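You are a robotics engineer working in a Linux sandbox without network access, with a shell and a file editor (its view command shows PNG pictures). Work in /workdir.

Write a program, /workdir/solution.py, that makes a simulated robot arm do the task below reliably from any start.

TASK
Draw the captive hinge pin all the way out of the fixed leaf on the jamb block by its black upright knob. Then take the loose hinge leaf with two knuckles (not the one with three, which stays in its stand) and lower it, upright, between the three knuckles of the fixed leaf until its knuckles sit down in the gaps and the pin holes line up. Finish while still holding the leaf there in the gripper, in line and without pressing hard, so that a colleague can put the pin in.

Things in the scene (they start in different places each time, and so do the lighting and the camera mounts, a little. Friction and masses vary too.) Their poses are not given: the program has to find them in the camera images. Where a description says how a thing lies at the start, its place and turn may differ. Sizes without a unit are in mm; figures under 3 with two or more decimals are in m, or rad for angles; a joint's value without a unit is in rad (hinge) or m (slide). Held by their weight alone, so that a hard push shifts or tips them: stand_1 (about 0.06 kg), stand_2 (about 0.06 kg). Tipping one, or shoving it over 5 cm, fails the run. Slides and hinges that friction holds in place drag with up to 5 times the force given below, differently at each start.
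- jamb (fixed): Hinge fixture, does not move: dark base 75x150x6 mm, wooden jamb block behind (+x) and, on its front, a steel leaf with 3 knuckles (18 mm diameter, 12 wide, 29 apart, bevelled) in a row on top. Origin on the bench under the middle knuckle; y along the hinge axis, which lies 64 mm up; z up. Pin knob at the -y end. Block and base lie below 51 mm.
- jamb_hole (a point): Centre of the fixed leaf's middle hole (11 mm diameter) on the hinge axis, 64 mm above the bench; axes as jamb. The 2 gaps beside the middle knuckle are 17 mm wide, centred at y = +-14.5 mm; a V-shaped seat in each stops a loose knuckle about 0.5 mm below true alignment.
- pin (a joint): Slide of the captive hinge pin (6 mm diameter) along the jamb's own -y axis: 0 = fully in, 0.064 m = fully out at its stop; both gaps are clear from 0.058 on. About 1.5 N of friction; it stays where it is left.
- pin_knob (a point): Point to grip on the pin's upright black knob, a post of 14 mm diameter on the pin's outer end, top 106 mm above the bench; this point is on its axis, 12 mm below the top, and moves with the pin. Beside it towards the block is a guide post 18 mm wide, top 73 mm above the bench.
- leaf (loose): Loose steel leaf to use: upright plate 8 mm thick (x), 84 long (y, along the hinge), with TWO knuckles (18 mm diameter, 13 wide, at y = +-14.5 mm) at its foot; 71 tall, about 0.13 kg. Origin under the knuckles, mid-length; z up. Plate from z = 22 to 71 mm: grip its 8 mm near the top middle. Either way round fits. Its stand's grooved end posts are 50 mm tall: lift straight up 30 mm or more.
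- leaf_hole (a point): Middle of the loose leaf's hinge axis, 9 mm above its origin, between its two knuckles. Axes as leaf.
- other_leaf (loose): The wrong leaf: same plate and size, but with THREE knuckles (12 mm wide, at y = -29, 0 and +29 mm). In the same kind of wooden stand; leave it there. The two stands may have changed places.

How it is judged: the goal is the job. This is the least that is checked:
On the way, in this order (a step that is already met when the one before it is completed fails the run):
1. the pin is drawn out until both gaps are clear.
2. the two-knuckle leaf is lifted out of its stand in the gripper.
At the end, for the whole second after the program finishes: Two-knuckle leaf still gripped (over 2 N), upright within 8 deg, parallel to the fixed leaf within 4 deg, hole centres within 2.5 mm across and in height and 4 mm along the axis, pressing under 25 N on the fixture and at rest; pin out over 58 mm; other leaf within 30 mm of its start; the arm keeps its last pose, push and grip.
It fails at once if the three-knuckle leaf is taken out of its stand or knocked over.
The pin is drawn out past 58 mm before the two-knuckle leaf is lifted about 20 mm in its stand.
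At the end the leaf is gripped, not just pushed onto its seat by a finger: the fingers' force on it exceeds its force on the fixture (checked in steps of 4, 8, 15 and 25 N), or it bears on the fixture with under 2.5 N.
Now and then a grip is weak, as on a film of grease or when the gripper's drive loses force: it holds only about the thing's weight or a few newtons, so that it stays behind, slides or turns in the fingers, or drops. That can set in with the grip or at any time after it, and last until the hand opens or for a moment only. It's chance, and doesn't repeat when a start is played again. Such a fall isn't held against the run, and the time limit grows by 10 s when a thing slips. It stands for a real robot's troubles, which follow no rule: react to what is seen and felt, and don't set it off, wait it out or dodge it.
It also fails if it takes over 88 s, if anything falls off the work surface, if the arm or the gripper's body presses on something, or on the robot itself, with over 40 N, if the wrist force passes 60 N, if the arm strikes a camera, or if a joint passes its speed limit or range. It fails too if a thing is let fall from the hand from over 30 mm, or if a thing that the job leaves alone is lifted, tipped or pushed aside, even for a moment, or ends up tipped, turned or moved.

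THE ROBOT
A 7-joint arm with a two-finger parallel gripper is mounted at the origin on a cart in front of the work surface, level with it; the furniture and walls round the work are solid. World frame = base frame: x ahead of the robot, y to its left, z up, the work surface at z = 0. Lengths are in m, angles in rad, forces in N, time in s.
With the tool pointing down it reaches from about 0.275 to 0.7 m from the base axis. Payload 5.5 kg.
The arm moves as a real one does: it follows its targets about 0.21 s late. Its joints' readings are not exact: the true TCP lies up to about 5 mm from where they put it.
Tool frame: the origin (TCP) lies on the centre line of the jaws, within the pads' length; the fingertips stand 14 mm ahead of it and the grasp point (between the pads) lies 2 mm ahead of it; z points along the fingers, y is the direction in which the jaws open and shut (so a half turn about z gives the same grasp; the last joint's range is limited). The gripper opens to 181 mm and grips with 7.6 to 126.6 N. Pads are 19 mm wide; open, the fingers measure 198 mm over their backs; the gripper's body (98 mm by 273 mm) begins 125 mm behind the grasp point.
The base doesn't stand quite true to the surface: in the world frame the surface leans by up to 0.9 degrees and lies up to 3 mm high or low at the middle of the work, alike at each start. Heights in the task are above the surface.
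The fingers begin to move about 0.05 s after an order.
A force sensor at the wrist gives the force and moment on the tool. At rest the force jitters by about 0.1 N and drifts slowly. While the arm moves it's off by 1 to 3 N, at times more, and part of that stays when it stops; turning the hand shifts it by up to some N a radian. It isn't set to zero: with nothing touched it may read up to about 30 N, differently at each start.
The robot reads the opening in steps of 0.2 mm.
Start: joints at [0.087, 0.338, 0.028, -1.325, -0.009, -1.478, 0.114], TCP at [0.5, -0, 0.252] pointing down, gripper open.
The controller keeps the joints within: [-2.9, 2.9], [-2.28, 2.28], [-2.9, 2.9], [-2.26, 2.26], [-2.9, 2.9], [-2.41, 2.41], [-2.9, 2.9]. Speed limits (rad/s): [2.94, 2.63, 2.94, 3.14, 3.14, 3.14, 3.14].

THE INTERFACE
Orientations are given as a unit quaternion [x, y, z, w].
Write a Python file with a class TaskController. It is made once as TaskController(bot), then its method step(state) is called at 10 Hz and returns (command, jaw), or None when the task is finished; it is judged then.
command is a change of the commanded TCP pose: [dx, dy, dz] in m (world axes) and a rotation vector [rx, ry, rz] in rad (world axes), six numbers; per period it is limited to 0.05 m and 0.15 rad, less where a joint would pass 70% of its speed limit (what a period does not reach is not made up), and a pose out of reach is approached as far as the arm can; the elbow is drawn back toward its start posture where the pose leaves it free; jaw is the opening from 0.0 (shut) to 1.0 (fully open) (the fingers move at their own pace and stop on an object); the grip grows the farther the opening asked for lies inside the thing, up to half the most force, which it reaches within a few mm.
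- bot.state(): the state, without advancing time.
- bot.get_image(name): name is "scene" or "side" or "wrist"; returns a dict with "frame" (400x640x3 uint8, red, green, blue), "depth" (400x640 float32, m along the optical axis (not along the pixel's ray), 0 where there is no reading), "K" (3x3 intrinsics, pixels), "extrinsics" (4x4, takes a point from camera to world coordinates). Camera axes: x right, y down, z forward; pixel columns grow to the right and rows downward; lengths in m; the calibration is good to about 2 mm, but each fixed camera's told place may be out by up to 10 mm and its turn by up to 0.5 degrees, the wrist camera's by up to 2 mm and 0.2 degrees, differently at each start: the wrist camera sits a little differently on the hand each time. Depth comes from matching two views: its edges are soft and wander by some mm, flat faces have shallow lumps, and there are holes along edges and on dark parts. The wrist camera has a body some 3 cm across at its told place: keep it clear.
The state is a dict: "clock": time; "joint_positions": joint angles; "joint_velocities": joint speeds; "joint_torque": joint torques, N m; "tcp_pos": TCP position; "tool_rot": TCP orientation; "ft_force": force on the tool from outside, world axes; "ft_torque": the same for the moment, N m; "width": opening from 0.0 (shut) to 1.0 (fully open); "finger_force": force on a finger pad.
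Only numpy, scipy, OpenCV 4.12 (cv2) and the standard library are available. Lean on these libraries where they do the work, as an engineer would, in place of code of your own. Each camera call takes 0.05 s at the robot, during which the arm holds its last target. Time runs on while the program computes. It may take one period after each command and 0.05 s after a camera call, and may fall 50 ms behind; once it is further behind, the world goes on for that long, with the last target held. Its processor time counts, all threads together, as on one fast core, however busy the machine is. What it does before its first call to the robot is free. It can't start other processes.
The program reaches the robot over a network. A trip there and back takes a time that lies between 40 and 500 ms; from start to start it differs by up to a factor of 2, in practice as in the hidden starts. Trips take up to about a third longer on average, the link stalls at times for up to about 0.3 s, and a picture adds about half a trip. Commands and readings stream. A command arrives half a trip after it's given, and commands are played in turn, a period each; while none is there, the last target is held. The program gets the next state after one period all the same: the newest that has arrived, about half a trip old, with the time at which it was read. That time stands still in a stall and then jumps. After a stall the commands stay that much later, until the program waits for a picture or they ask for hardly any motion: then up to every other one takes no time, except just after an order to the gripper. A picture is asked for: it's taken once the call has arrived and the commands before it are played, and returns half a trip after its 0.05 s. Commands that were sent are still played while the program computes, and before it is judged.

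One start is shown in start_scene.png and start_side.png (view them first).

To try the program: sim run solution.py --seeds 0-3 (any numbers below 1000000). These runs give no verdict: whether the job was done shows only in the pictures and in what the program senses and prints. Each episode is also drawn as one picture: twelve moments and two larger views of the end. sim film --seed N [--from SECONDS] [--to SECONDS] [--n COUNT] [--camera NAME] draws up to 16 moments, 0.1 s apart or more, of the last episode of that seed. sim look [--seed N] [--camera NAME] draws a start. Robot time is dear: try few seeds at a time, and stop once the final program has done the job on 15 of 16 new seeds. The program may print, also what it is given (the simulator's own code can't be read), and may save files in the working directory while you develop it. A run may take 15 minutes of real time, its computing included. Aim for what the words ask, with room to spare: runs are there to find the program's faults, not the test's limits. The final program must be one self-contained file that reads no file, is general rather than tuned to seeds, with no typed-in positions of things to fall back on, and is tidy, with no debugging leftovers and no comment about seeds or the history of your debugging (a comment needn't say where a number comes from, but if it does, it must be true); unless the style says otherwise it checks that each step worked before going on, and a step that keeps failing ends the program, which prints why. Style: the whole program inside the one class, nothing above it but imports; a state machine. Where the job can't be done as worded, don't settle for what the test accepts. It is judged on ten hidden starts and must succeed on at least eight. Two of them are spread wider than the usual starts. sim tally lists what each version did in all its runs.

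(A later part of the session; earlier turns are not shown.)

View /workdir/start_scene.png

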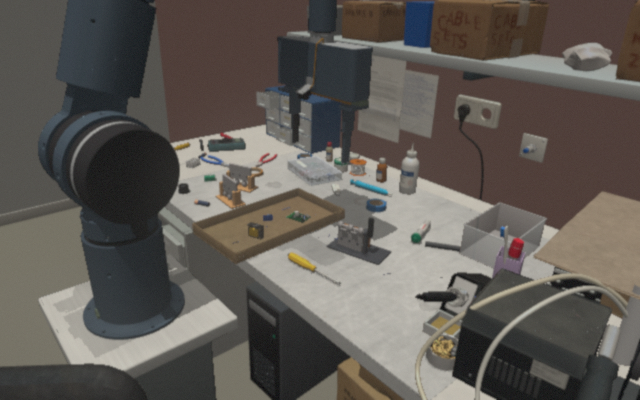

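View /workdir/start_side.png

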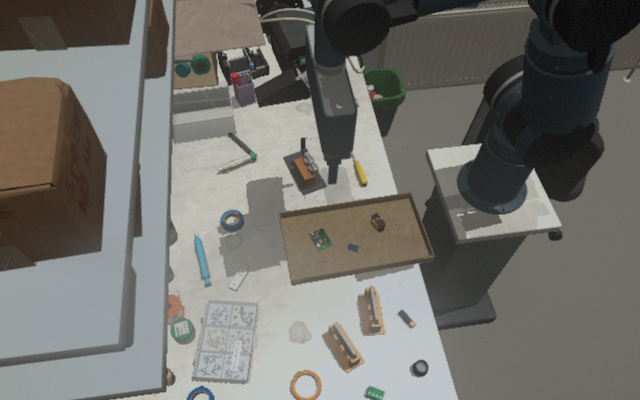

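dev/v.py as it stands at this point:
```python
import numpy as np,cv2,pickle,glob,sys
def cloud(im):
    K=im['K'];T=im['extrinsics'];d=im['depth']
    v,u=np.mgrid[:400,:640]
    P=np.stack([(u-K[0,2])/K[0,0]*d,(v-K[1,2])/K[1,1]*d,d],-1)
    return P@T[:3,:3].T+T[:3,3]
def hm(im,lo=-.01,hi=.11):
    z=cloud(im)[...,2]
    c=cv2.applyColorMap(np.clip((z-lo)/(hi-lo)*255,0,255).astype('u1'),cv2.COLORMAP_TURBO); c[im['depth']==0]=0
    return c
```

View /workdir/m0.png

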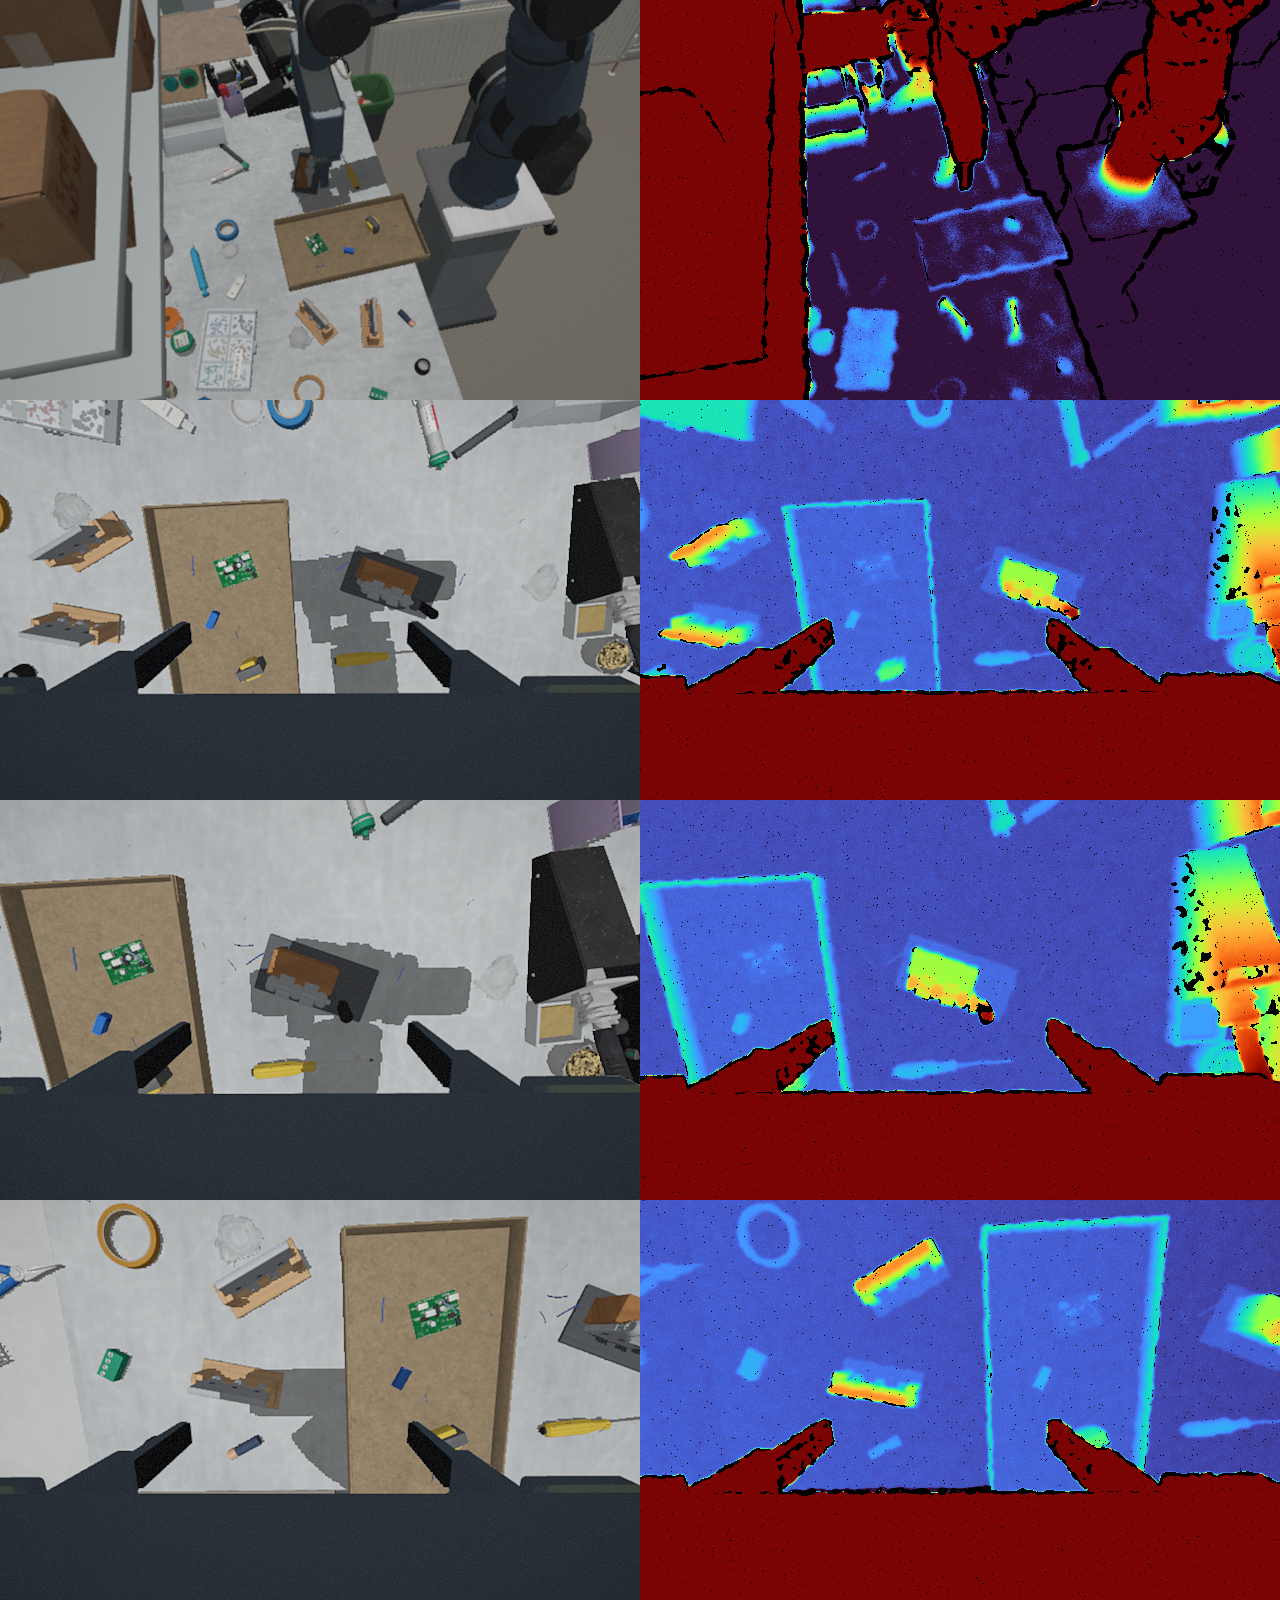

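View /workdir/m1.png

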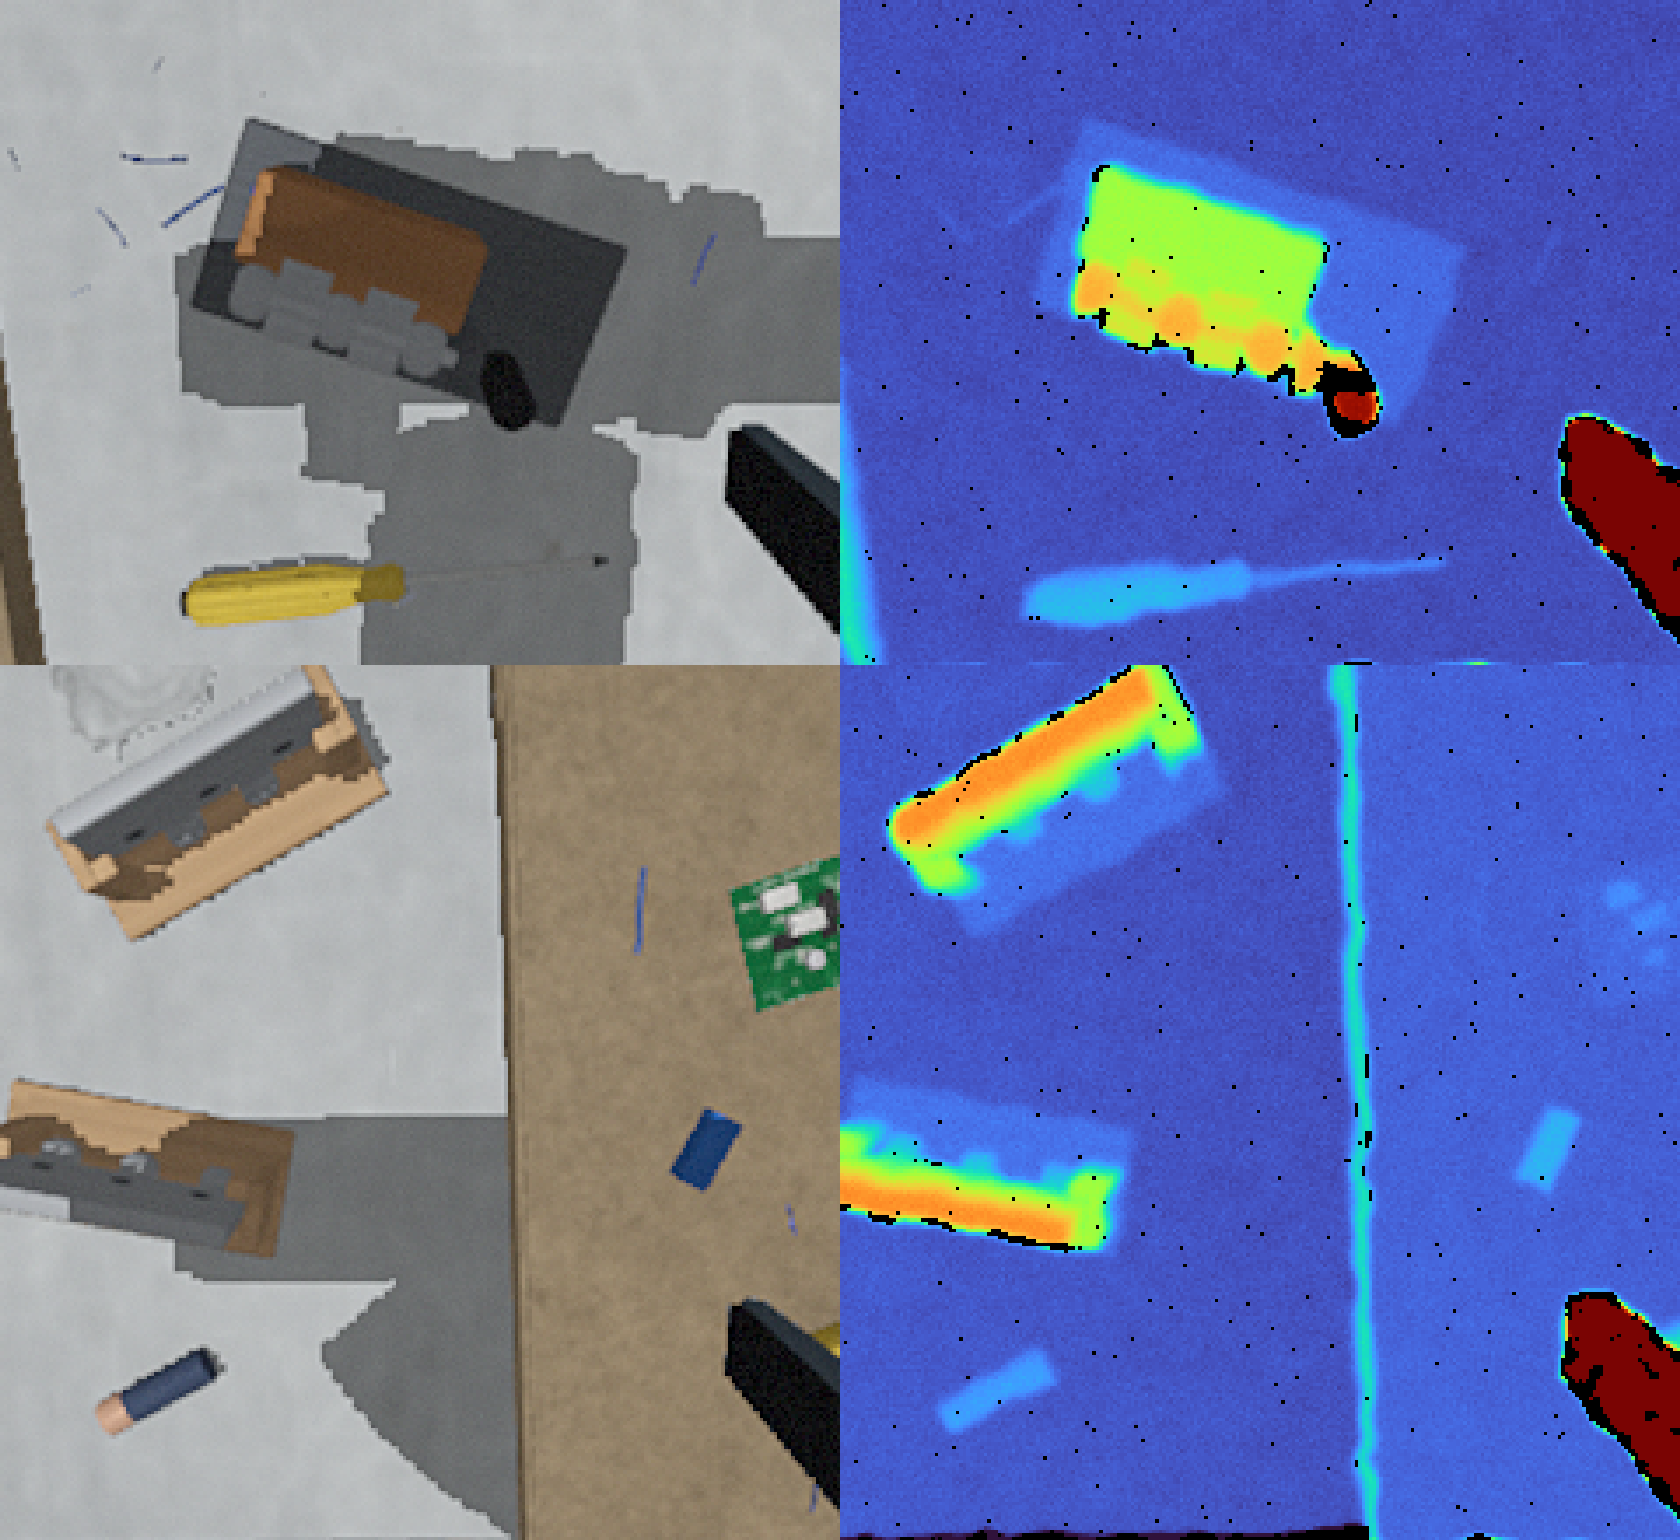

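```bash
cd /workdir; cat >> dev/v.py <<'E'
from scipy.spatial.transform import Rotation as Rot
def plane(im):
    P=cloud(im)[::3,::3][im['depth'][::3,::3]>0]; P=P[np.abs(P[:,2])<.02]
    A=np.c_[P[:,:2],np.ones(len(P))]; c=np.array([0,0,np.median(P[:,2])])
    for t in (.006,.004,.003,.002,.0015,.0015,.0015):
        m=np.abs(A@c-P[:,2])<t; c=np.linalg.lstsq(A[m],P[m,2],rcond=None)[0]
    return c,m.mean()
def frame(c,x,y,yaw):
    n=np.array([-c[0],-c[1],1]);n/=np.linalg.norm(n)
    e=np.array([np.cos(yaw),np.sin(yaw),0]);e-=n*(e@n);e/=np.linalg.norm(e)
    T=np.eye(4);T[:3,:3]=np.c_[e,np.cross(n,e),n];T[:3,3]=[x,y,c@[x,y,1]];return T
def ortho(im,T,z,xr,yr,s=5,src=None,gain=1):
    xs=np.arange(xr[1],xr[0],-1/s);ys=np.arange(yr[1],yr[0],-1/s)
    X,Y=np.meshgrid(xs,ys,indexing='ij')
    M=np.linalg.inv(im['extrinsics'])@T
    p=np.stack([X,Y,X*0+z],-1)/1000@M[:3,:3].T+M[:3,3]; p=p@im['K'].T
    src=im['frame'][...,::-1] if src is None else src
    o=cv2.remap(np.clip(src*float(gain),0,255).astype('u1'),(p[...,0]/p[...,2]).astype('f4'),(p[...,1]/p[...,2]).astype('f4'),cv2.INTER_CUBIC)
    for x in range(int(np.ceil(xr[0]/10))*10,xr[1],10):
        r=int((xr[1]-x)*s);cv2.putText(o,str(x),(0,r),0,.35,(0,255,255))
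        for y in range(int(np.ceil(yr[0]/10))*10,yr[1],10):
            c=int((yr[1]-y)*s);cv2.circle(o,(c,r),1,(0,255,0) if x*y else (0,0,255),-1);cv2.putText(o,str(y),(c-8,10),0,.35,(0,255,255))
    return o
E
python3 -c "
import sys;sys.path.insert(0,'dev')
from v import *
o=pickle.load(open(glob.glob('data/p0*')[0],'rb'))
for i in o[2:]:
  s=i['state'];T=np.eye(4);T[:3,:3]=Rot.from_quat(s['tool_rot']).as_matrix();T[:3,3]=s['tcp_pos']
  print(plane(i),(np.linalg.inv(T)@i['extrinsics'])[:3].round(4).tolist(),s['joint_positions'].round(2))
i=o[3];c,_=plane(i);P=cloud(i);h=P[...,2]-P[...,0]*c[0]-P[...,1]*c[1]-c[2]
m=np.zeros_like(h,bool);m[130:240,240:400]=1
Q=P[m&(h>.068)&(h<.078)];print(Q.mean(0),np.linalg.svd(Q[:,:2]-Q[:,:2].mean(0))[2])
print(np.histogram(h[m&(i['depth']>0)]*1000,np.arange(0,112,2)))
T=frame(c,.48,-.119,-.33)
H=hm(i)
cv2.imwrite('m0.png',np.vstack([np.hstack([ortho(i,T,z,(-35,70),(-110,60),gain=1.5),ortho(i,T,z,(-35,70),(-110,60),src=H)]) for z in (6,50,70)]))
i=o[2];s=i['state'];T=np.eye(4);T[:3,:3]=Rot.from_quat(s['tool_rot']).as_matrix();T[:3,3]=s['tcp_pos']
M=np.linalg.inv(i['extrinsics'])@T
im=cv2.resize(np.clip(i['frame'][...,::-1]*2.,0,255).astype('u1'),None,fx=5,fy=5,interpolation=cv2.INTER_NEAREST)
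for y in (-.0905,.0905):
  for x in (-.0095,.0095):
    for z in (.014,0,-.02,-.04,-.06):
      p=i['K']@(M@[x,y,z,1])[:3];cv2.circle(im,tuple(((p[:2]/p[2]+.5)*5).astype(int)),2,(0,0,255),-1)
cv2.imwrite('m1.png',np.hstack([im[1050:1550,500:1100],im[1050:1550,1900:2500]]))
"
```

View /workdir/m0.png

View /workdir/m1.png

```text
(array([-0.00145775,  0.00332176,  0.00086883]), np.float64(0.6534954407294833)) [[-0.0005, -0.9742, -0.2258, 0.083], [1.0, -0.0006, 0.0003, 0.0139], [-0.0004, -0.2258, 0.9742, -0.2295]] [ 0.09  0.34  0.03 -1.33 -0.01 -1.48  0.11]
(array([-0.00192517,  0.00161951,  0.00141275]), np.float64(0.6747372372372372)) [[-0.0035, -0.9742, -0.2255, 0.0823], [1.0, -0.0039, 0.0014, 0.0154], [-0.0023, -0.2255, 0.9742, -0.2301]] [-0.11  0.38 -0.04 -1.5   0.02 -1.26 -0.15]
(array([-0.00244068,  0.0063471 ,  0.00020686]), np.float64(0.6225990560860498)) [[-0.0007, -0.9745, -0.2243, 0.0833], [1.0, -0.0011, 0.0017, 0.0144], [-0.0019, -0.2243, 0.9745, -0.2298]] [ 0.63  0.37  0.09 -1.51 -0.04 -1.27  0.73]
(array([-0.00426995,  0.00469036,  0.00143097]), np.float64(0.7352219873150105)) [[-0.0, -0.9737, -0.2277, 0.0824], [1.0, -0.0001, 0.0001, 0.0134], [-0.0001, -0.2277, 0.9737, -0.2292]] [ 0.55  0.34  0.19 -1.54 -0.07 -1.27 -0.81]
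[ 0.49330457 -0.12677584  0.0708797 ] [[-0.3344174  -0.94242506]
 [-0.94242506  0.3344174 ]]
(array([5048,  727, 1793,  347,   89,   56,   51,   44,   33,   38,   38,
         24,   23,   23,   21,   21,   28,   25,   33,   31,   40,   41,
         63,  176, 1041,  293,  107,  127,  177,  162,   73,   79,  117,
         93,  115,  196,   42,    2,    4,    1,    2,    1,    1,    0,
          2,    0,    3,    3,    2,    3,    5,   15,   47,    3,    0]), array([  0,   2,   4,   6,   8,  10,  12,  14,  16,  18,  20,  22,  24,
        26,  28,  30,  32,  34,  36,  38,  40,  42,  44,  46,  48,  50,
        52,  54,  56,  58,  60,  62,  64,  66,  68,  70,  72,  74,  76,
        78,  80,  82,  84,  86,  88,  90,  92,  94,  96,  98, 100, 102,
       104, 106, 108, 110]))
```

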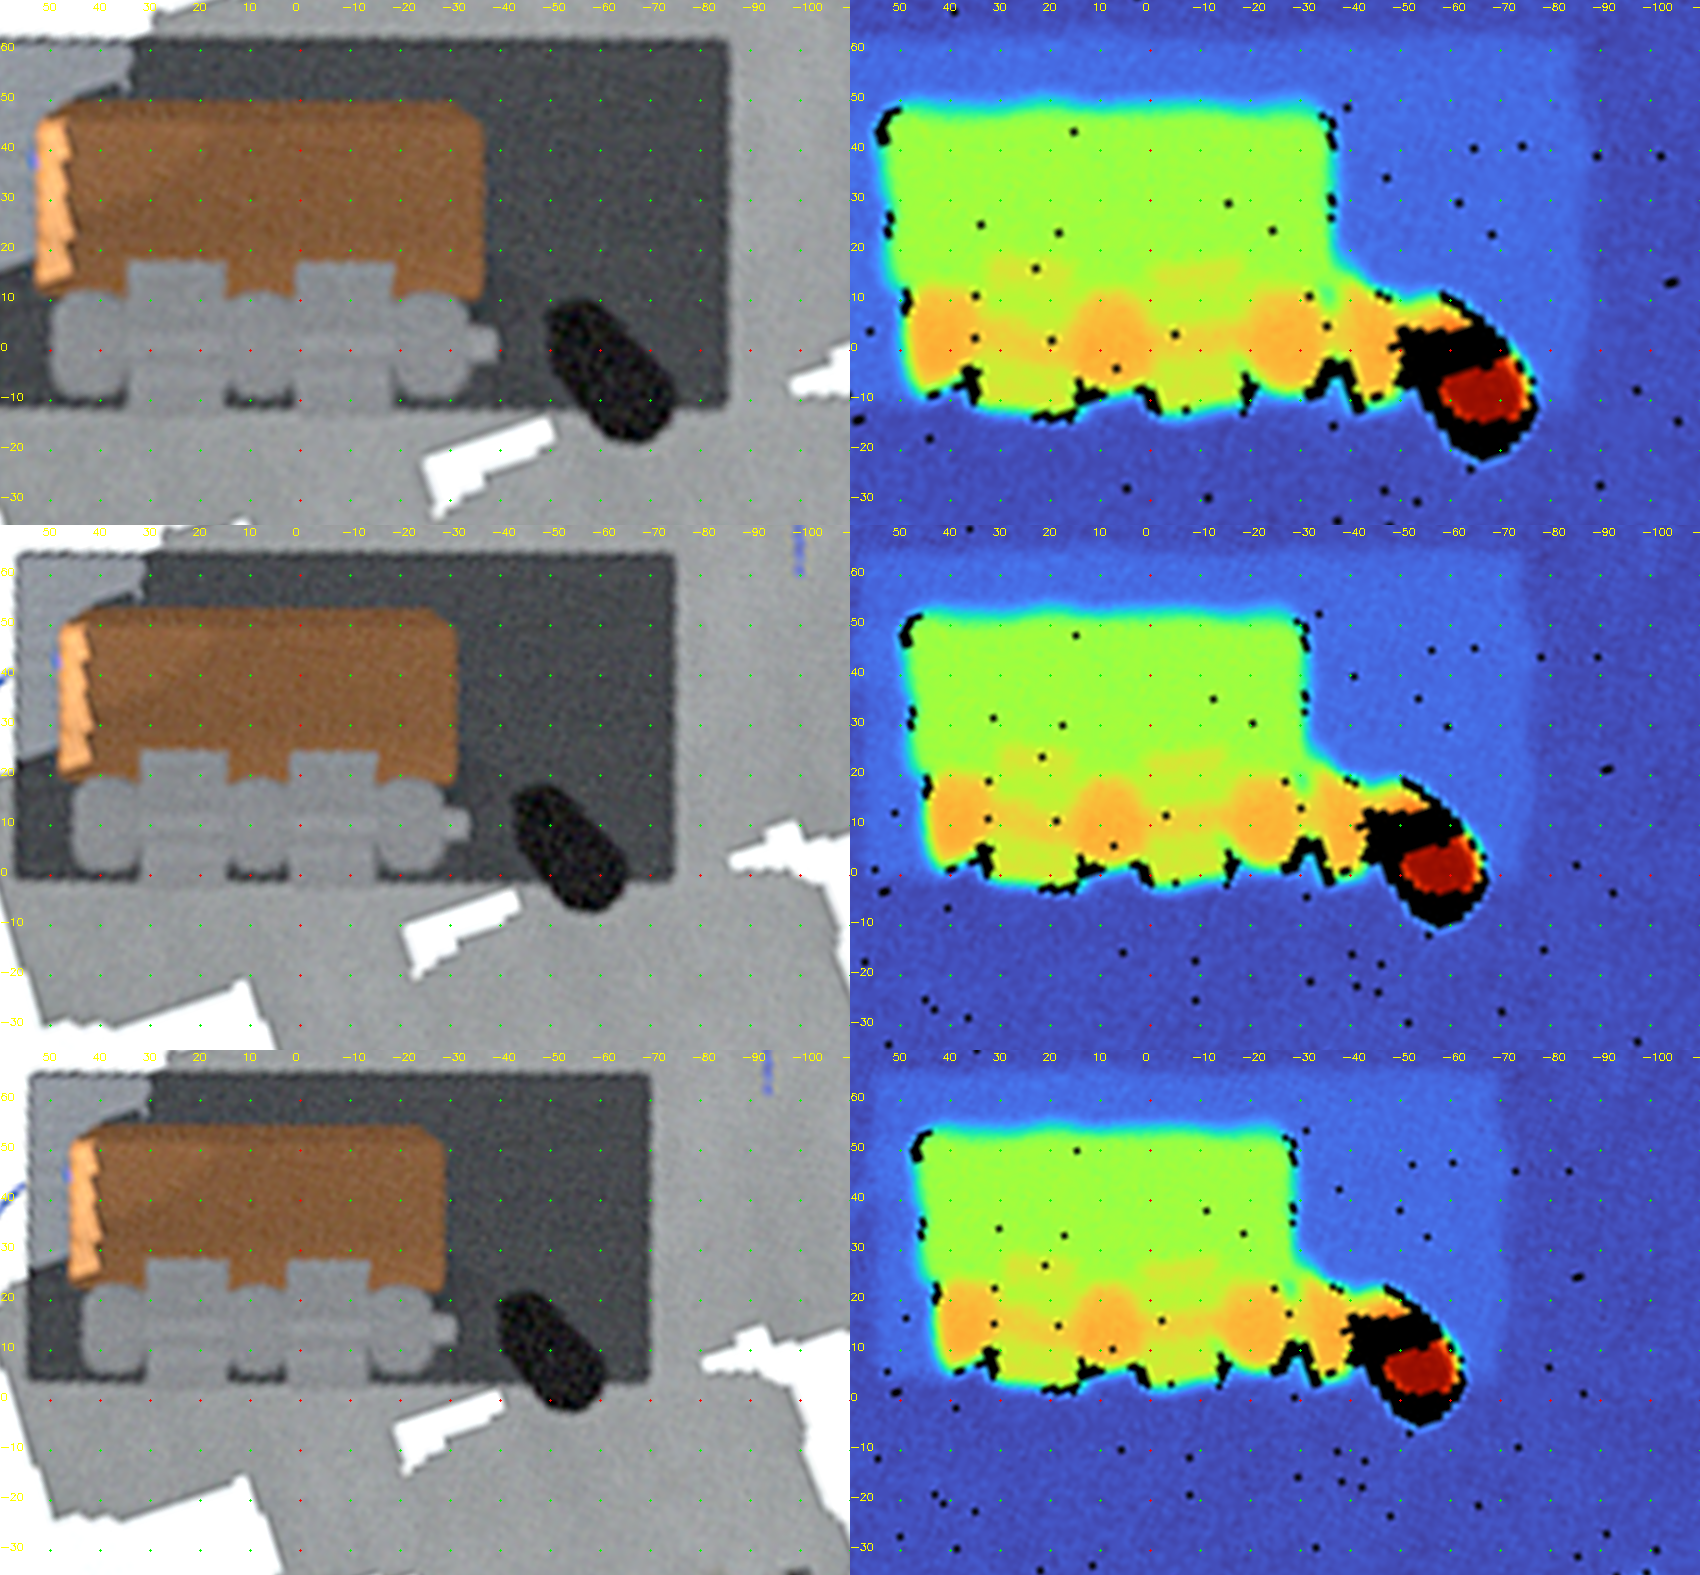

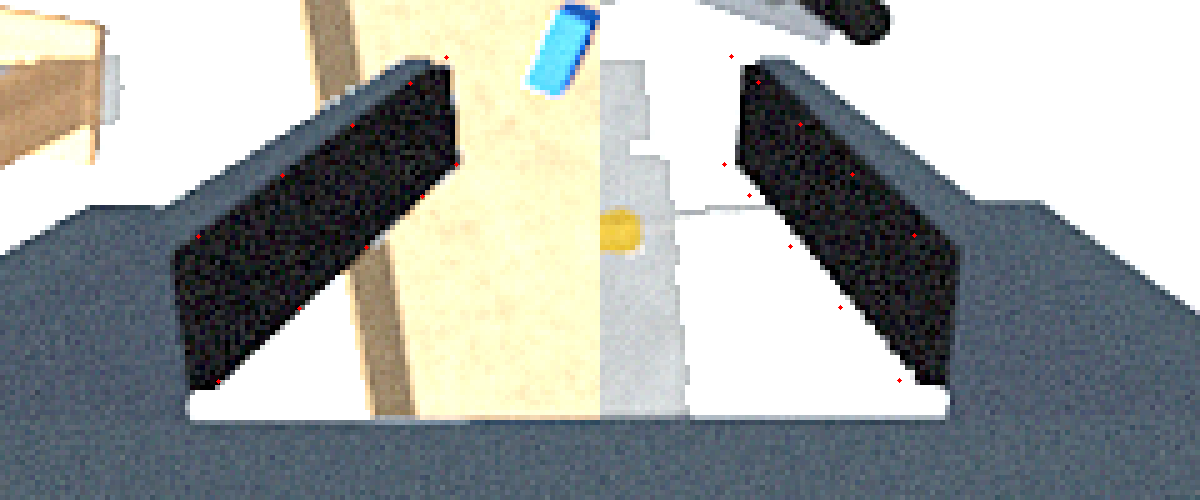

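```bash
cd /workdir; cat > solution.py <<'E'
import cv2
import numpy as np
from scipy.ndimage import gaussian_filter1d
from scipy.optimize import least_squares
from scipy.spatial.transform import Rotation


class TaskController:
    PERIOD = 0.1
    FULL_OPENING = 0.181
    FINGERTIP = 0.014
    CAMERA_AHEAD = 0.083

    BASE_BOX = (-0.025, 0.050, -0.095, 0.055, 0.006)
    BLOCK_TOP = 0.049
    BLOCK_MIDDLE = 0.023
    AXIS_HEIGHT = 0.064
    KNOB_IN = -0.055
    KNOB_TOP = 0.106
    PIN_TRAVEL = 0.064

    LEAF_LENGTH = 0.084
    LEAF_THICKNESS = 0.008
    TOP_TO_HOLE = 0.062
    GRIP_DEPTH = 0.014

    VIEW_HEIGHT = 0.15
    CARRY_HEIGHT = 0.165

    class Failure(Exception):
        pass

    def __init__(self, bot):
        self.bot = bot
        self.state = None
        self.target = None
        self.jaw = 1.0
        self.camera_shift = np.zeros(3)
        self.tries = {}
        self.jamb = None
        self.leaves = []
        self.phase = "survey"
        self.action = self.survey()

    def step(self, state):
        self.state = state
        if self.target is None:
            self.target = self.tool()
        while True:
            try:
                return next(self.action), self.jaw
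            except StopIteration as done:
                if done.value is None:
                    return None
                self.phase = done.value
                print(f"{state['clock']:.1f} {self.phase}")
                self.action = getattr(self, self.phase)()
            except self.Failure as why:
                print(f"Stopped in {self.phase}: {why}")
                return None

    def attempt(self, what, limit):
        self.tries[what] = self.tries.get(what, 0) + 1
        if self.tries[what] > limit:
            raise self.Failure(f"could not {what} in {limit} tries")
        return self.tries[what]

    # ---------------------------------------------------------------- states
    def survey(self):
        start = self.tool()
        spot = self.moved(start, [-0.06, 0.03, 0.06])
        yield from self.go(spot)
        view = self.look()
        self.calibrate(view)
        self.jamb = self.find_jamb(view)
        self.leaves = self.find_leaves(view)
        print(self.jamb, self.leaves)
        if self.jamb is None or not self.leaves:
            raise self.Failure("not found")
        return "inspect_pin"

    def inspect_pin(self):
        self.attempt("draw the pin", 5)
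        self.jaw = 0.6
        yield from self.go(self.view_pose(self.jamb, (0, -0.03)))
        view = self.look()
        self.look()
        self.jamb = self.fit_jamb(view, self.find_jamb(view))
        self.knob = self.find_knob(view)
        print('knob', self.knob)
        return "choose_leaf" if self.KNOB_IN - self.knob > 0.061 else "draw_pin"

    def draw_pin(self):
        height = self.KNOB_TOP - 0.010
        self.jaw = 0.04 / self.FULL_OPENING
        yield from self.go(self.hand_at(self.jamb, [0, self.knob, self.KNOB_TOP + 0.03]))
        yield from self.go(self.hand_at(self.jamb, [0, self.knob, height]), 0.08)
        zero = yield from self.mean_force()
        yield from self.set_jaw(0.0)
        stop = self.KNOB_IN - self.PIN_TRAVEL
        yield from self.glide(self.hand_at(self.jamb, [0, stop + 0.004, height]), 0.04)
        for _ in range(25):
            yield self.command(self.moved(self.target, -0.0004 * self.jamb[:3, 1]))
            if (self.state["ft_force"] - zero) @ self.jamb[:3, 1] > 11:
                break
        yield from self.hold(8)
        yield from self.set_jaw(0.04)
        yield from self.glide(self.raised(self.VIEW_HEIGHT), 0.12)
        return "inspect_pin"

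    def choose_leaf(self):
        self.jaw = 1.0
        for leaf in self.leaves:
            yield from self.go(self.view_pose(leaf, (0.12, 0)))
            view = self.look()
            leaf = self.nearest(self.find_leaves(view), leaf)
            score = self.knuckle_score(view, leaf)
            print('score', score)
            if score > 0.003:
                self.leaf = leaf
                return "grasp_leaf"
        raise self.Failure("no leaf")

    def grasp_leaf(self):
        yield from self.go(self.view_pose(self.leaf, (0, 0)))
        view = self.look()
        self.leaf = self.fit_leaf(view, self.nearest(self.find_leaves(view), self.leaf))
        self.jaw = 0.032 / self.FULL_OPENING
        yield from self.go(self.hand_at(self.leaf, [0, 0, 0.035]))
        yield from self.go(self.hand_at(self.leaf, [0, 0, -self.GRIP_DEPTH]), 0.08)
        self.look()
        yield from self.set_jaw(0.0)
        self.look()
        yield from self.glide(self.raised(self.target[2, 3] + 0.04), 0.05)
        yield from self.go(self.raised(self.CARRY_HEIGHT), 0.15)
        self.look()
        return "carry"

    def carry(self):
        drop = self.TOP_TO_HOLE - self.GRIP_DEPTH
        yield from self.glide(self.hand_at(self.jamb, [0, 0, self.CARRY_HEIGHT]))
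        yield from self.go(self.hand_at(self.jamb, [0, 0, self.AXIS_HEIGHT + drop + 0.03]), 0.1)
        self.look()
        zero = yield from self.mean_force()
        yield from self.glide(self.hand_at(self.jamb, [0, 0, self.AXIS_HEIGHT + drop + 0.02]), 0.05)
        for _ in range(80):
            near = self.local(self.jamb, self.target[:3, 3])[2] - drop - self.AXIS_HEIGHT < 0.004
            yield self.command(self.moved(self.target, -(0.0003 if near else 0.0007) * self.jamb[:3, 2]))
            if (self.state["ft_force"] - zero)[2] > 5:
                break
        yield from self.hold(15)
        self.look()
        return None

    # ---------------------------------------------------------------- motion
    def tool(self):
        return self.pose(Rotation.from_quat(self.state["tool_rot"]).as_matrix(), self.state["tcp_pos"])

    def opening(self):
        return self.state["width"] * self.FULL_OPENING

    def command(self, goal):
        change = self.difference(goal, self.target)
        self.target = goal
        return change

    def hold(self, periods):
        for _ in range(periods):
            yield np.zeros(6)

    def glide(self, goal, speed=0.25):
        start = self.target
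        way = self.difference(goal, start)
        length, angle = np.linalg.norm(way[:3]), np.linalg.norm(way[3:])
        time = max(1.5 * length / speed, 1.5 * angle / 1.3, np.sqrt(6 * length / 1.0))
        count = max(1, int(np.ceil(time / self.PERIOD)))
        for i in range(1, count + 1):
            part = way * (i / count) ** 2 * (3 - 2 * i / count)
            turn = Rotation.from_rotvec(part[3:]).as_matrix()
            yield self.command(self.pose(turn @ start[:3, :3], start[:3, 3] + part[:3]))

    def settle(self):
        for _ in range(25):
            error = self.difference(self.target, self.tool())
            if (np.linalg.norm(error[:3]) < 0.0008 and np.linalg.norm(error[3:]) < 0.006
                    and np.abs(self.state["joint_velocities"]).max() < 0.02):
                return True
            yield np.zeros(6)
        return False

    def go(self, goal, speed=0.25):
        yield from self.glide(goal, speed)
        if not (yield from self.settle()):
            print('unsettled', self.difference(self.target, self.tool()))

    def set_jaw(self, opening):
        before = self.opening()
        self.jaw = opening / self.FULL_OPENING
        last, still = before, 0
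        for _ in range(25):
            yield np.zeros(6)
            now = self.opening()
            still = still + 1 if abs(now - last) < 0.0003 and abs(now - before) > 0.001 else 0
            last = now
            if still >= 2:
                return

    def mean_force(self, periods=3):
        readings = []
        for _ in range(periods):
            yield np.zeros(6)
            readings.append(self.state["ft_force"])
        return np.mean(readings, axis=0)

    # -------------------------------------------------------------- geometry
    @staticmethod
    def pose(rotation, position):
        result = np.eye(4)
        result[:3, :3], result[:3, 3] = rotation, position
        return result

    @staticmethod
    def difference(goal, start):
        turn = Rotation.from_matrix(goal[:3, :3] @ start[:3, :3].T).as_rotvec()
        return np.r_[goal[:3, 3] - start[:3, 3], turn]

    @staticmethod
    def world(frame, points):
        return np.asarray(points) @ frame[:3, :3].T + frame[:3, 3]

    @staticmethod
    def local(frame, points):
        return (np.asarray(points) - frame[:3, 3]) @ frame[:3, :3]

    def moved(self, frame, shift):
        return self.pose(frame[:3, :3], frame[:3, 3] + shift)

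    def raised(self, height):
        return self.moved(self.target, [0, 0, height - self.target[2, 3]])

    def hand_at(self, frame, point):
        across, along, up = frame[:3, :3].T
        position = self.world(frame, point)
        azimuth = np.arctan2(position[1], position[0])
        options = []
        for sign in (1, -1):
            wrist = np.angle(complex(*(sign * along[:2])) * np.exp(-1j * azimuth))
            cost = np.arccos(np.clip(sign * along @ self.target[:3, 0], -1, 1)) + 10 * (abs(wrist) > 2.65)
            options.append((cost - 1.5 * (wrist > 0), sign))
        sign = min(options)[1]
        return self.pose(np.c_[sign * along, sign * across, -up], position)

    def view_pose(self, frame, spot):
        hand = self.hand_at(frame, [*spot, 0])
        hand[:3, 3] -= self.CAMERA_AHEAD * hand[:3, 0]
        hand[2, 3] = self.VIEW_HEIGHT
        return hand

    def on_bench(self, view, xy, along, height=0.0):
        slope_x, slope_y, level = view["bench"]
        up = np.array([-slope_x, -slope_y, 1.0])
        up /= np.linalg.norm(up)
        across = np.cross([*along, 0], up)
        across /= np.linalg.norm(across)
        return self.pose(np.c_[across, np.cross(up, across), up],
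                         [*xy, slope_x * xy[0] + slope_y * xy[1] + level + height])

    @staticmethod
    def nearest(frames, frame):
        return min(frames, key=lambda f: np.linalg.norm(f[:2, 3] - frame[:2, 3]))

    # ------------------------------------------------------------ perception
    def look(self):
        image = self.bot.get_image("wrist")
        self.state = self.bot.state()
        return self.digest(image)

    def digest(self, image):
        depth, matrix = image["depth"], image["K"]
        camera = np.array(image["extrinsics"], float)
        camera[:3, 3] += camera[:3, :3] @ self.camera_shift
        rows, cols = np.indices(depth.shape, dtype=np.float32)
        rays = np.dstack([(cols - matrix[0, 2]) / matrix[0, 0], (rows - matrix[1, 2]) / matrix[1, 1], np.ones_like(depth)])
        points = cv2.transform((rays * depth[..., None]).astype(np.float32), camera[:3])
        colour = image["frame"].astype(np.float32)
        grey = colour.mean(axis=2)

        ground = points[::4, ::4][(depth[::4, ::4] > 0) & (np.abs(points[::4, ::4, 2]) < 0.02)].astype(float)
        if len(ground) < 200:
            raise self.Failure("the bench is not in view")
        basis = np.c_[ground[:, :2], np.ones(len(ground))]
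        bench = np.array([0, 0, np.median(ground[:, 2])])
        for band in (0.008, 0.005, 0.003, 0.002, 0.0015, 0.0015, 0.0015):
            near = np.abs(basis @ bench - ground[:, 2]) < band
            bench = np.linalg.lstsq(basis[near], ground[near, 2], rcond=None)[0]
        height = points[..., 2] - points[..., 0] * bench[0] - points[..., 1] * bench[1] - bench[2]
        hand = (depth > 0) & (points[..., 2] > self.state["tcp_pos"][2] - self.FINGERTIP - 0.005)
        hand = cv2.dilate(hand.astype(np.uint8), np.ones((9, 9), np.uint8)) > 0
        return {"K": matrix, "camera": camera, "depth": depth, "points": points, "bench": bench,
                "height": np.where((depth > 0) & ~hand, height, np.nan).astype(np.float32), "grey": grey,
                "wood": (colour[..., 0] - colour[..., 2]) / (colour[..., 0] + colour[..., 2] + 20)}

    def sample(self, view, channel, frame, points, mode=cv2.INTER_LINEAR):
        seen = self.local(view["camera"], self.world(frame, points)) @ view["K"].T
        pixels = (seen[..., :2] / seen[..., 2:]).astype(np.float32)
        return cv2.remap(view[channel], pixels, None, mode, borderValue=np.nan)

    def edges(self, view, channel, frame, points, normals, reach, sign):
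        step = 0.00025
        offsets = np.arange(-reach - 0.002, reach + 0.002, step)
        profile = self.sample(view, channel, frame, points[:, None] + offsets[:, None] * normals[:, None])
        slope = sign * gaussian_filter1d(profile, 3, axis=1, order=1)[:, 8:-8] / (step * 1000)
        slope = np.nan_to_num(slope)
        best = slope.argmax(axis=1)
        inside = (best > 0) & (best < slope.shape[1] - 1)
        return offsets[8:-8][best], slope.max(axis=1) * inside

    @staticmethod
    def outline(x0, x1, y0, y1, z, margin=0.002):
        xs = np.linspace(x0 + margin, x1 - margin, 24)
        ys = np.linspace(y0 + margin, y1 - margin, 40)
        points = [(x, y, z) for x in (x0, x1) for y in ys] + [(x, y, z) for y in (y0, y1) for x in xs]
        normals = np.repeat([[-1., 0, 0], [1, 0, 0], [0, -1, 0], [0, 1, 0]], [40, 40, 24, 24], axis=0)
        return np.array(points), normals

    def fit_outline(self, view, channel, frame, box, sign, contrast):
        points, normals = self.outline(*box)
        effect = np.c_[normals[:, :2], points[:, 0] * normals[:, 1] - points[:, 1] * normals[:, 0], np.ones(len(points))]
        for reach in (0.006, 0.003, 0.002):
            offset, strength = self.edges(view, channel, frame, points, normals, reach, sign)
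            good = strength > contrast
            if good.sum() < 30:
                return None
            fit = least_squares(lambda q: effect[good] @ q - offset[good], np.zeros(4), jac=lambda q: effect[good],
                                loss="cauchy", f_scale=0.0004, x_scale=[1e-3, 1e-3, 0.02, 1e-3], gtol=1e-14)
            frame = frame @ self.pose(Rotation.from_rotvec([0, 0, fit.x[2]]).as_matrix(), [*fit.x[:2], 0])
            print('fit', np.round(fit.x * 1000, 2), good.sum(), np.median(np.abs(fit.fun)) * 1000)
        return frame

    def calibrate(self, view):
        tool = self.tool()
        shifts = []
        for side in (1, -1):
            points = np.array([(x, side * self.opening() / 2, self.FINGERTIP) for x in np.linspace(-0.006, 0.006, 13)])
            offset, strength = self.edges(view, "grey", tool, points, np.tile([0, -side, 0], (13, 1)), 0.005, 1)
            shifts.append(-side * np.median(offset))
        print('calib', shifts)
        self.camera_shift -= view["camera"][:3, :3].T @ tool[:3, 1] * np.mean(shifts)

    def clusters(self, view, mask):
        points, heights = view["points"][mask], view["height"][mask]
        keep = np.hypot(points[:, 0], points[:, 1]) < 0.8
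        points, heights = points[keep].astype(float), heights[keep]
        cells = ((points[:, :2] + 0.8) / 0.003).astype(int)
        grid = np.zeros((540, 540), np.uint8)
        grid[cells[:, 0], cells[:, 1]] = 1
        labels = cv2.connectedComponents(grid)[1][cells[:, 0], cells[:, 1]]
        for label in np.flatnonzero(np.bincount(labels, minlength=1) >= 40):
            yield points[labels == label, :2], heights[labels == label]

    @staticmethod
    def extent(xy):
        mean = xy.mean(axis=0)
        axes = np.linalg.eigh(np.cov(xy.T))[1][:, ::-1]
        low, high = np.percentile((xy - mean) @ axes, [1, 99], axis=0)
        return mean + axes @ (low + high) / 2, axes[:, 0], *(high - low)

    def find_jamb(self, view):
        height = view["height"]
        for xy, _ in self.clusters(view, (view["wood"] > 0.15) & (np.abs(height - self.BLOCK_TOP) < 0.006)):
            middle, along, length, width = self.extent(xy)
            if not (0.065 < length < 0.095 and 0.02 < width < 0.048):
                continue
            frame = self.on_bench(view, middle, along)
            ridge = self.local(frame, view["points"][(height > 0.062) & (height < 0.08)])
            ridge = ridge[(np.abs(ridge[:, 0]) < 0.04) & (np.abs(ridge[:, 1]) < 0.04)]
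            if len(ridge) < 30:
                continue
            across = np.median(ridge[:, 0])
            return self.on_bench(view, self.world(frame, [across, 0, 0])[:2], -np.sign(across) * along)
        return None

    def fit_jamb(self, view, guess):
        return self.fit_outline(view, "grey", guess, self.BASE_BOX, 1, 5)

    def find_knob(self, view):
        angles = np.linspace(0, 2 * np.pi, 16, endpoint=False)
        shell = np.array([(0.007 * np.cos(a), 0.007 * np.sin(a), z) for a in angles for z in (0.085, 0.095, self.KNOB_TOP)])
        places = np.arange(self.KNOB_IN - self.PIN_TRAVEL - 0.01, self.KNOB_IN + 0.01, 0.00025)
        grey = self.sample(view, "grey", self.jamb, shell + places[:, None, None] * [0, 1, 0])
        return places[np.nanargmin(np.log(grey + 10).mean(axis=1))]

    def find_leaves(self, view):
        leaves = []
        height = view["height"]
        for xy, heights in self.clusters(view, (height > 0.063) & (height < 0.13)):
            top = np.percentile(heights, 80)
            middle, along, length, width = self.extent(xy[heights > top - 0.006])
            if not (0.066 < top < 0.085 and 0.07 < length < 0.1 and width < 0.02):
                continue
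            if self.jamb is None or np.linalg.norm(middle - self.jamb[:2, 3]) > 0.06:
                leaves.append(self.on_bench(view, middle, along, top))
        return leaves

    def fit_leaf(self, view, guess):
        box = (-self.LEAF_THICKNESS / 2, self.LEAF_THICKNESS / 2, -self.LEAF_LENGTH / 2, self.LEAF_LENGTH / 2, 0)
        return self.fit_outline(view, "wood", guess, box, 1, 0.02)

    def knuckle_score(self, view, leaf):
        side = np.sign(self.local(leaf, view["camera"][:3, 3])[0])
        patch = np.array([(side * x, y, -self.TOP_TO_HOLE + z) for x, z in ((0.008, 0.003), (0.009, 0)) for y in (-0.003, 0, 0.003)])
        places = np.array([-0.029, -0.0145, 0, 0.0145, 0.029])
        heights = np.nanmedian(self.sample(view, "height", leaf, patch + places[:, None, None] * [0, 1, 0], cv2.INTER_NEAREST), axis=1)
        print(heights)
        return heights[1::2].mean() - heights[::2].mean()
E
cat > dev/wrap.py <<'E'

import pickle as _pk, time as _tm
_Base = TaskController
class TaskController(_Base):
    def __init__(s, bot):
        s._ims=[]; s._log=[]; s._name=f'/workdir/data/r_{_tm.time():.2f}.pkl'
        super().__init__(bot); print(s._name)
    def digest(s, image, *a, **k):
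        s._ims.append(dict(image, state=s.state, phase=s.phase, shift=np.array(s.camera_shift), jamb=s.jamb, leaf=getattr(s,'leaf',None)))
        return super().digest(image, *a, **k)
    def step(s, st):
        r=None
        try:
            r=super().step(st)
        finally:
            s._log.append((st, s.target.copy(), s.jaw, s.phase))
            if r is None or (st['clock']>86 and not hasattr(s,'_d')):
                s._d=1
                _pk.dump(dict(ims=s._ims, log=s._log, jamb=s.jamb), open(s._name,'wb'))
        return r
E
cat > dev/go.sh <<'E'
cd /workdir; cat solution.py dev/wrap.py $2 > dev/logged.py; sim run dev/logged.py --seeds $1
E
cat >> dev/v.py <<'E'
sys.path.insert(0,'/workdir')
def ctl():
    from solution import TaskController
    return TaskController(None)
def dig(c,im):
    c.state=im['state']; c.camera_shift=im.get('shift',np.zeros(3)).copy(); c.target=c.tool(); return c.digest(im)
def load(k=-1):
    return pickle.load(open(sorted(glob.glob('/workdir/data/r_*'))[k],'rb'))
np.set_printoptions(precision=4,suppress=True,linewidth=200)
E
python3 -c "
import sys;sys.path.insert(0,'dev')
from v import *
o=pickle.load(open(glob.glob('data/p0*')[0],'rb'))
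c=ctl()
for i in o[2:]:
  v=dig(c,i);c.calibrate(v);j=c.find_jamb(v);print('J',j if j is None else j[:3,[1,3]].T)
  if j is not None:
    c.jamb=c.fit_jamb(v,j);print(c.find_knob(v))
  for l in c.find_leaves(v): print('L',l[:3,[1,3]].T,c.knuckle_score(v,l))
"
```

```text
calib [np.float64(0.0017499999999999955), np.float64(0.0005000000000000065)]
J [[ 0.3007  0.9537  0.0027]
 [ 0.4971 -0.1149 -0.0002]]
fit [ -1.61   1.13 -26.86  -0.38] 123 0.18292200580168233
fit [-0.01  0.14 -0.23 -0.42] 121 0.14120709070631499
fit [-0.   -0.02  0.49 -0.44] 121 0.17738425396238133
-0.051749999999999935
[0.0172 0.0044 0.0131 0.0051 0.0151]
L [[0.1938 0.981  0.003 ]
 [0.4341 0.3571 0.0766]] -0.01033641
[0.0235 0.0152 0.0051 0.0108 0.0059]
L [[-0.473   0.8811  0.0037]
 [ 0.5676  0.323   0.0769]] 0.00151842
calib [np.float64(0.0037499999999999973), np.float64(0.002000000000000008)]
J [[ 0.3373  0.9414  0.001 ]
 [ 0.4968 -0.1156  0.0003]]
fit [-1.86  0.04 11.21 -0.42] 113 0.16107098469263226
fit [ 0.05 -0.08 -0.09 -0.43] 114 0.14388594707998706
fit [-0.02  0.01 -0.06 -0.41] 113 0.14116641962073365
-0.05449999999999994
calib [np.float64(0.0027499999999999964), np.float64(0.0015000000000000074)]
J None
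[0.0146 0.0052 0.0141 0.0053 0.0188]
L [[0.1826 0.9832 0.0057]
 [0.4353 0.3596 0.0775]] -0.010630064
[0.0052 0.0164 0.0048 0.0122 0.0058]
L [[-0.4777  0.8785  0.0065]
 [ 0.5672  0.3273  0.0771]] 0.009014109
calib [np.float64(0.0007499999999999946), np.float64(0.0005000000000000065)]
J None
[0.0082 0.0054 0.0075 0.0058 0.0066]
L [[0.1947 0.9809 0.0036]
 [0.4361 0.3623 0.0776]] -0.0017936546
[0.0052 0.0125 0.0049 0.0161 0.0086]
L [[-0.4747  0.8801  0.006 ]
 [ 0.5679  0.3294  0.0767]] 0.008106024
```

```bash
cd /workdir; sh dev/go.sh 0; cat > dev/show.py <<'E'
from v import *
d=load(int(sys.argv[1])); t0,t1=float(sys.argv[2]),float(sys.argv[3])
J=d['jamb']
for st,tg,jaw,ph in d['log']:
    if t0<=st['clock']<=t1:
        f=lambda p:np.round((p-J[:3,3])@J[:3,:3]*1000,1)
        print(f"{st['clock']:.2f} {ph[:9]}",f(tg[:3,3]),f(st['tcp_pos']),np.round(st['ft_force']@J[:3,:3],1),np.round(st['ft_torque']@J[:3,:3],2),round(jaw*181),round(st['width']*181,1),round(st['finger_force'],1))
E
python3 -c "
import sys;sys.path.insert(0,'dev')
from v import *
for i in load()['ims']:
  s=i['state'];T=np.eye(4);T[:3,:3]=Rot.from_quat(s['tool_rot']).as_matrix();T[:3,3]=s['tcp_pos']
  M=np.linalg.inv(T)@i['extrinsics'];print(round(s['clock'],2),i['phase'],M[:3,3],Rot.from_matrix(M[:3,:3]).as_euler('xyz'),s['tcp_pos'],i['extrinsics'][:3,3],s['joint_positions'].round(2))
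"
```

```text
seed 0: ran (70.14 s)
  peaks (forces smoothed over 0.04 s; joint_speed as a share of its limit): {'wrist_N': 49.33, 'joint_speed': 0.45}
  printed:
    /workdir/data/r_1799214030.27.pkl
    calib [np.float64(0.0017499999999999955), np.float64(0.0007500000000000067)]
    [[ 9.53601425e-01  3.01067736e-01  1.59370909e-03  4.97422577e-01]
     [-3.01060418e-01  9.53597866e-01 -3.70601157e-03 -1.14616168e-01]
     [-2.63551810e-03  3.05425519e-03  9.99991863e-01 -1.64103684e-04]
     [ 0.00000000e+00  0.00000000e+00  0.00000000e+00  1.00000000e+00]] [array([[ 0.98364401,  0.18011639,  0.00159371,  0.43548077],
           [-0.18010957,  0.98363957, -0.00370601,  0.35649401],
           [-0.00223515,  0.00335835,  0.99999186,  0.07684772],
           [ 0.        ,  0.        ,  0.        ,  1.        ]]), array([[ 8.82909430e-01, -4.69540625e-01,  1.59370909e-03,
             5.68109608e-01],
           [ 4.69543212e-01,  8.82901715e-01, -3.70601157e-03,
             3.24061203e-01],
           [ 3.33034500e-04,  4.02038785e-03,  9.99991863e-01,
             7.65539585e-02],
           [ 0.00000000e+00,  0.00000000e+00,  0.00000000e+00,
             1.00000000e+00]])]
    1.4 inspect_pin
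    fit [-1.1  -0.57  6.08 -0.4 ] 127 0.12240693954805029
    fit [-0.02 -0.01  0.55 -0.43] 128 0.13060371196040335
    fit [ 0.01 -0.   -0.47 -0.43] 127 0.14941752954735127
    knob -0.05524999999999994
    6.0 draw_pin
    18.7 inspect_pin
    fit [-1.76 -0.97 14.69 -0.34] 126 0.12378449431289763
    fit [-0.01 -0.08  0.71 -0.35] 126 0.11334232039471187
    fit [ 0.    0.08 -0.11 -0.34] 125 0.09497819300457527
    knob -0.11474999999999999
    20.6 draw_pin
    30.8 inspect_pin
    fit [-2.   -1.3  13.28 -0.4 ] 126 0.1914575140344072
    fit [ 0.01 -0.   -0.37 -0.4 ] 127 0.14346056877319682
    fit [-0.   -0.01  0.18 -0.39] 127 0.13445316959012826
    knob -0.11449999999999999
    33.1 draw_pin
    43.3 inspect_pin
    fit [-1.95 -1.05  8.64 -0.42] 126 0.1915503715705771
    fit [-0.02 -0.12  0.19 -0.41] 126 0.20410668929277637
    fit [-0.01  0.1  -0.05 -0.41] 126 0.19481283775828237
    knob -0.11524999999999999
    45.7 draw_pin
    56.0 inspect_pin
    fit [-2.13 -0.97 16.2  -0.32] 125 0.12770988277390308
    fit [ 0.03 -0.08 -0.15 -0.35] 126 0.12527996565240393
    fit [ 0.01  0.07 -0.31 -0.35] 125 0.11150667079972408
    knob -0.11499999999999999
    58.2 draw_pin
    68.4 inspect_pin
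    Stopped in inspect_pin: could not draw the pin in 5 tries
seed 0 drawn, picture: /workdir/pics/film_2_0.png
1 run
2.03 survey [ 0.0832  0.0139 -0.2294] [-0.2279  0.0004  1.5711] [0.4393 0.0298 0.3121] [0.5228 0.016  0.5414] [ 0.18  0.19  0.02 -1.35 -0.   -1.6   0.19]
6.66 inspect_pin [ 0.083   0.0139 -0.2295] [-0.2278  0.0004  1.5712] [ 0.4638 -0.2225  0.1504] [ 0.5022 -0.1486  0.3803] [-0.36  0.43  0.02 -1.49 -0.   -1.23 -1.61]
7.28 inspect_pin [ 0.083   0.0139 -0.2295] [-0.2278  0.0004  1.5713] [ 0.4638 -0.2225  0.1504] [ 0.5023 -0.1486  0.3803] [-0.36  0.43  0.02 -1.49 -0.   -1.23 -1.61]
21.19 inspect_pin [ 0.0829  0.0139 -0.2295] [-0.2278  0.0004  1.5714] [ 0.457  -0.2213  0.1504] [ 0.498  -0.1472  0.3798] [-0.34  0.42 -0.01 -1.5   0.   -1.22 -1.59]
21.81 inspect_pin [ 0.083   0.0139 -0.2295] [-0.2278  0.0004  1.5713] [ 0.457  -0.2213  0.1504] [ 0.498  -0.1472  0.3798] [-0.34  0.42 -0.01 -1.5   0.   -1.22 -1.59]
33.77 inspect_pin [ 0.0829  0.0139 -0.2295] [-0.2278  0.0004  1.5714] [ 0.4571 -0.2212  0.1504] [ 0.498  -0.1471  0.3798] [-0.34  0.42 -0.01 -1.5   0.   -1.22 -1.59]
34.39 inspect_pin [ 0.0831  0.0141 -0.2298] [-0.227   0.0011  1.5716] [ 0.4567 -0.2214  0.1503] [ 0.498  -0.147   0.3798] [-0.34  0.42 -0.01 -1.5   0.   -1.22 -1.59]
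46.32 inspect_pin [ 0.0829  0.0139 -0.2295] [-0.2278  0.0004  1.5714] [ 0.4571 -0.2212  0.1504] [ 0.498  -0.1471  0.3798] [-0.34  0.42 -0.01 -1.5   0.   -1.22 -1.59]
46.94 inspect_pin [ 0.0831  0.0139 -0.2295] [-0.227   0.0004  1.5716] [ 0.4571 -0.2216  0.1505] [ 0.498  -0.1471  0.3798] [-0.34  0.42 -0.01 -1.5   0.   -1.22 -1.59]
58.88 inspect_pin [ 0.0829  0.0139 -0.2295] [-0.2278  0.0004  1.5714] [ 0.4571 -0.2213  0.1505] [ 0.498  -0.1473  0.3798] [-0.34  0.42 -0.01 -1.5   0.   -1.22 -1.59]
59.52 inspect_pin [ 0.0831  0.0143 -0.2299] [-0.227   0.0016  1.5716] [ 0.4564 -0.2214  0.1501] [ 0.498  -0.1472  0.3798] [-0.34  0.42 -0.01 -1.5   0.   -1.22 -1.59]
```

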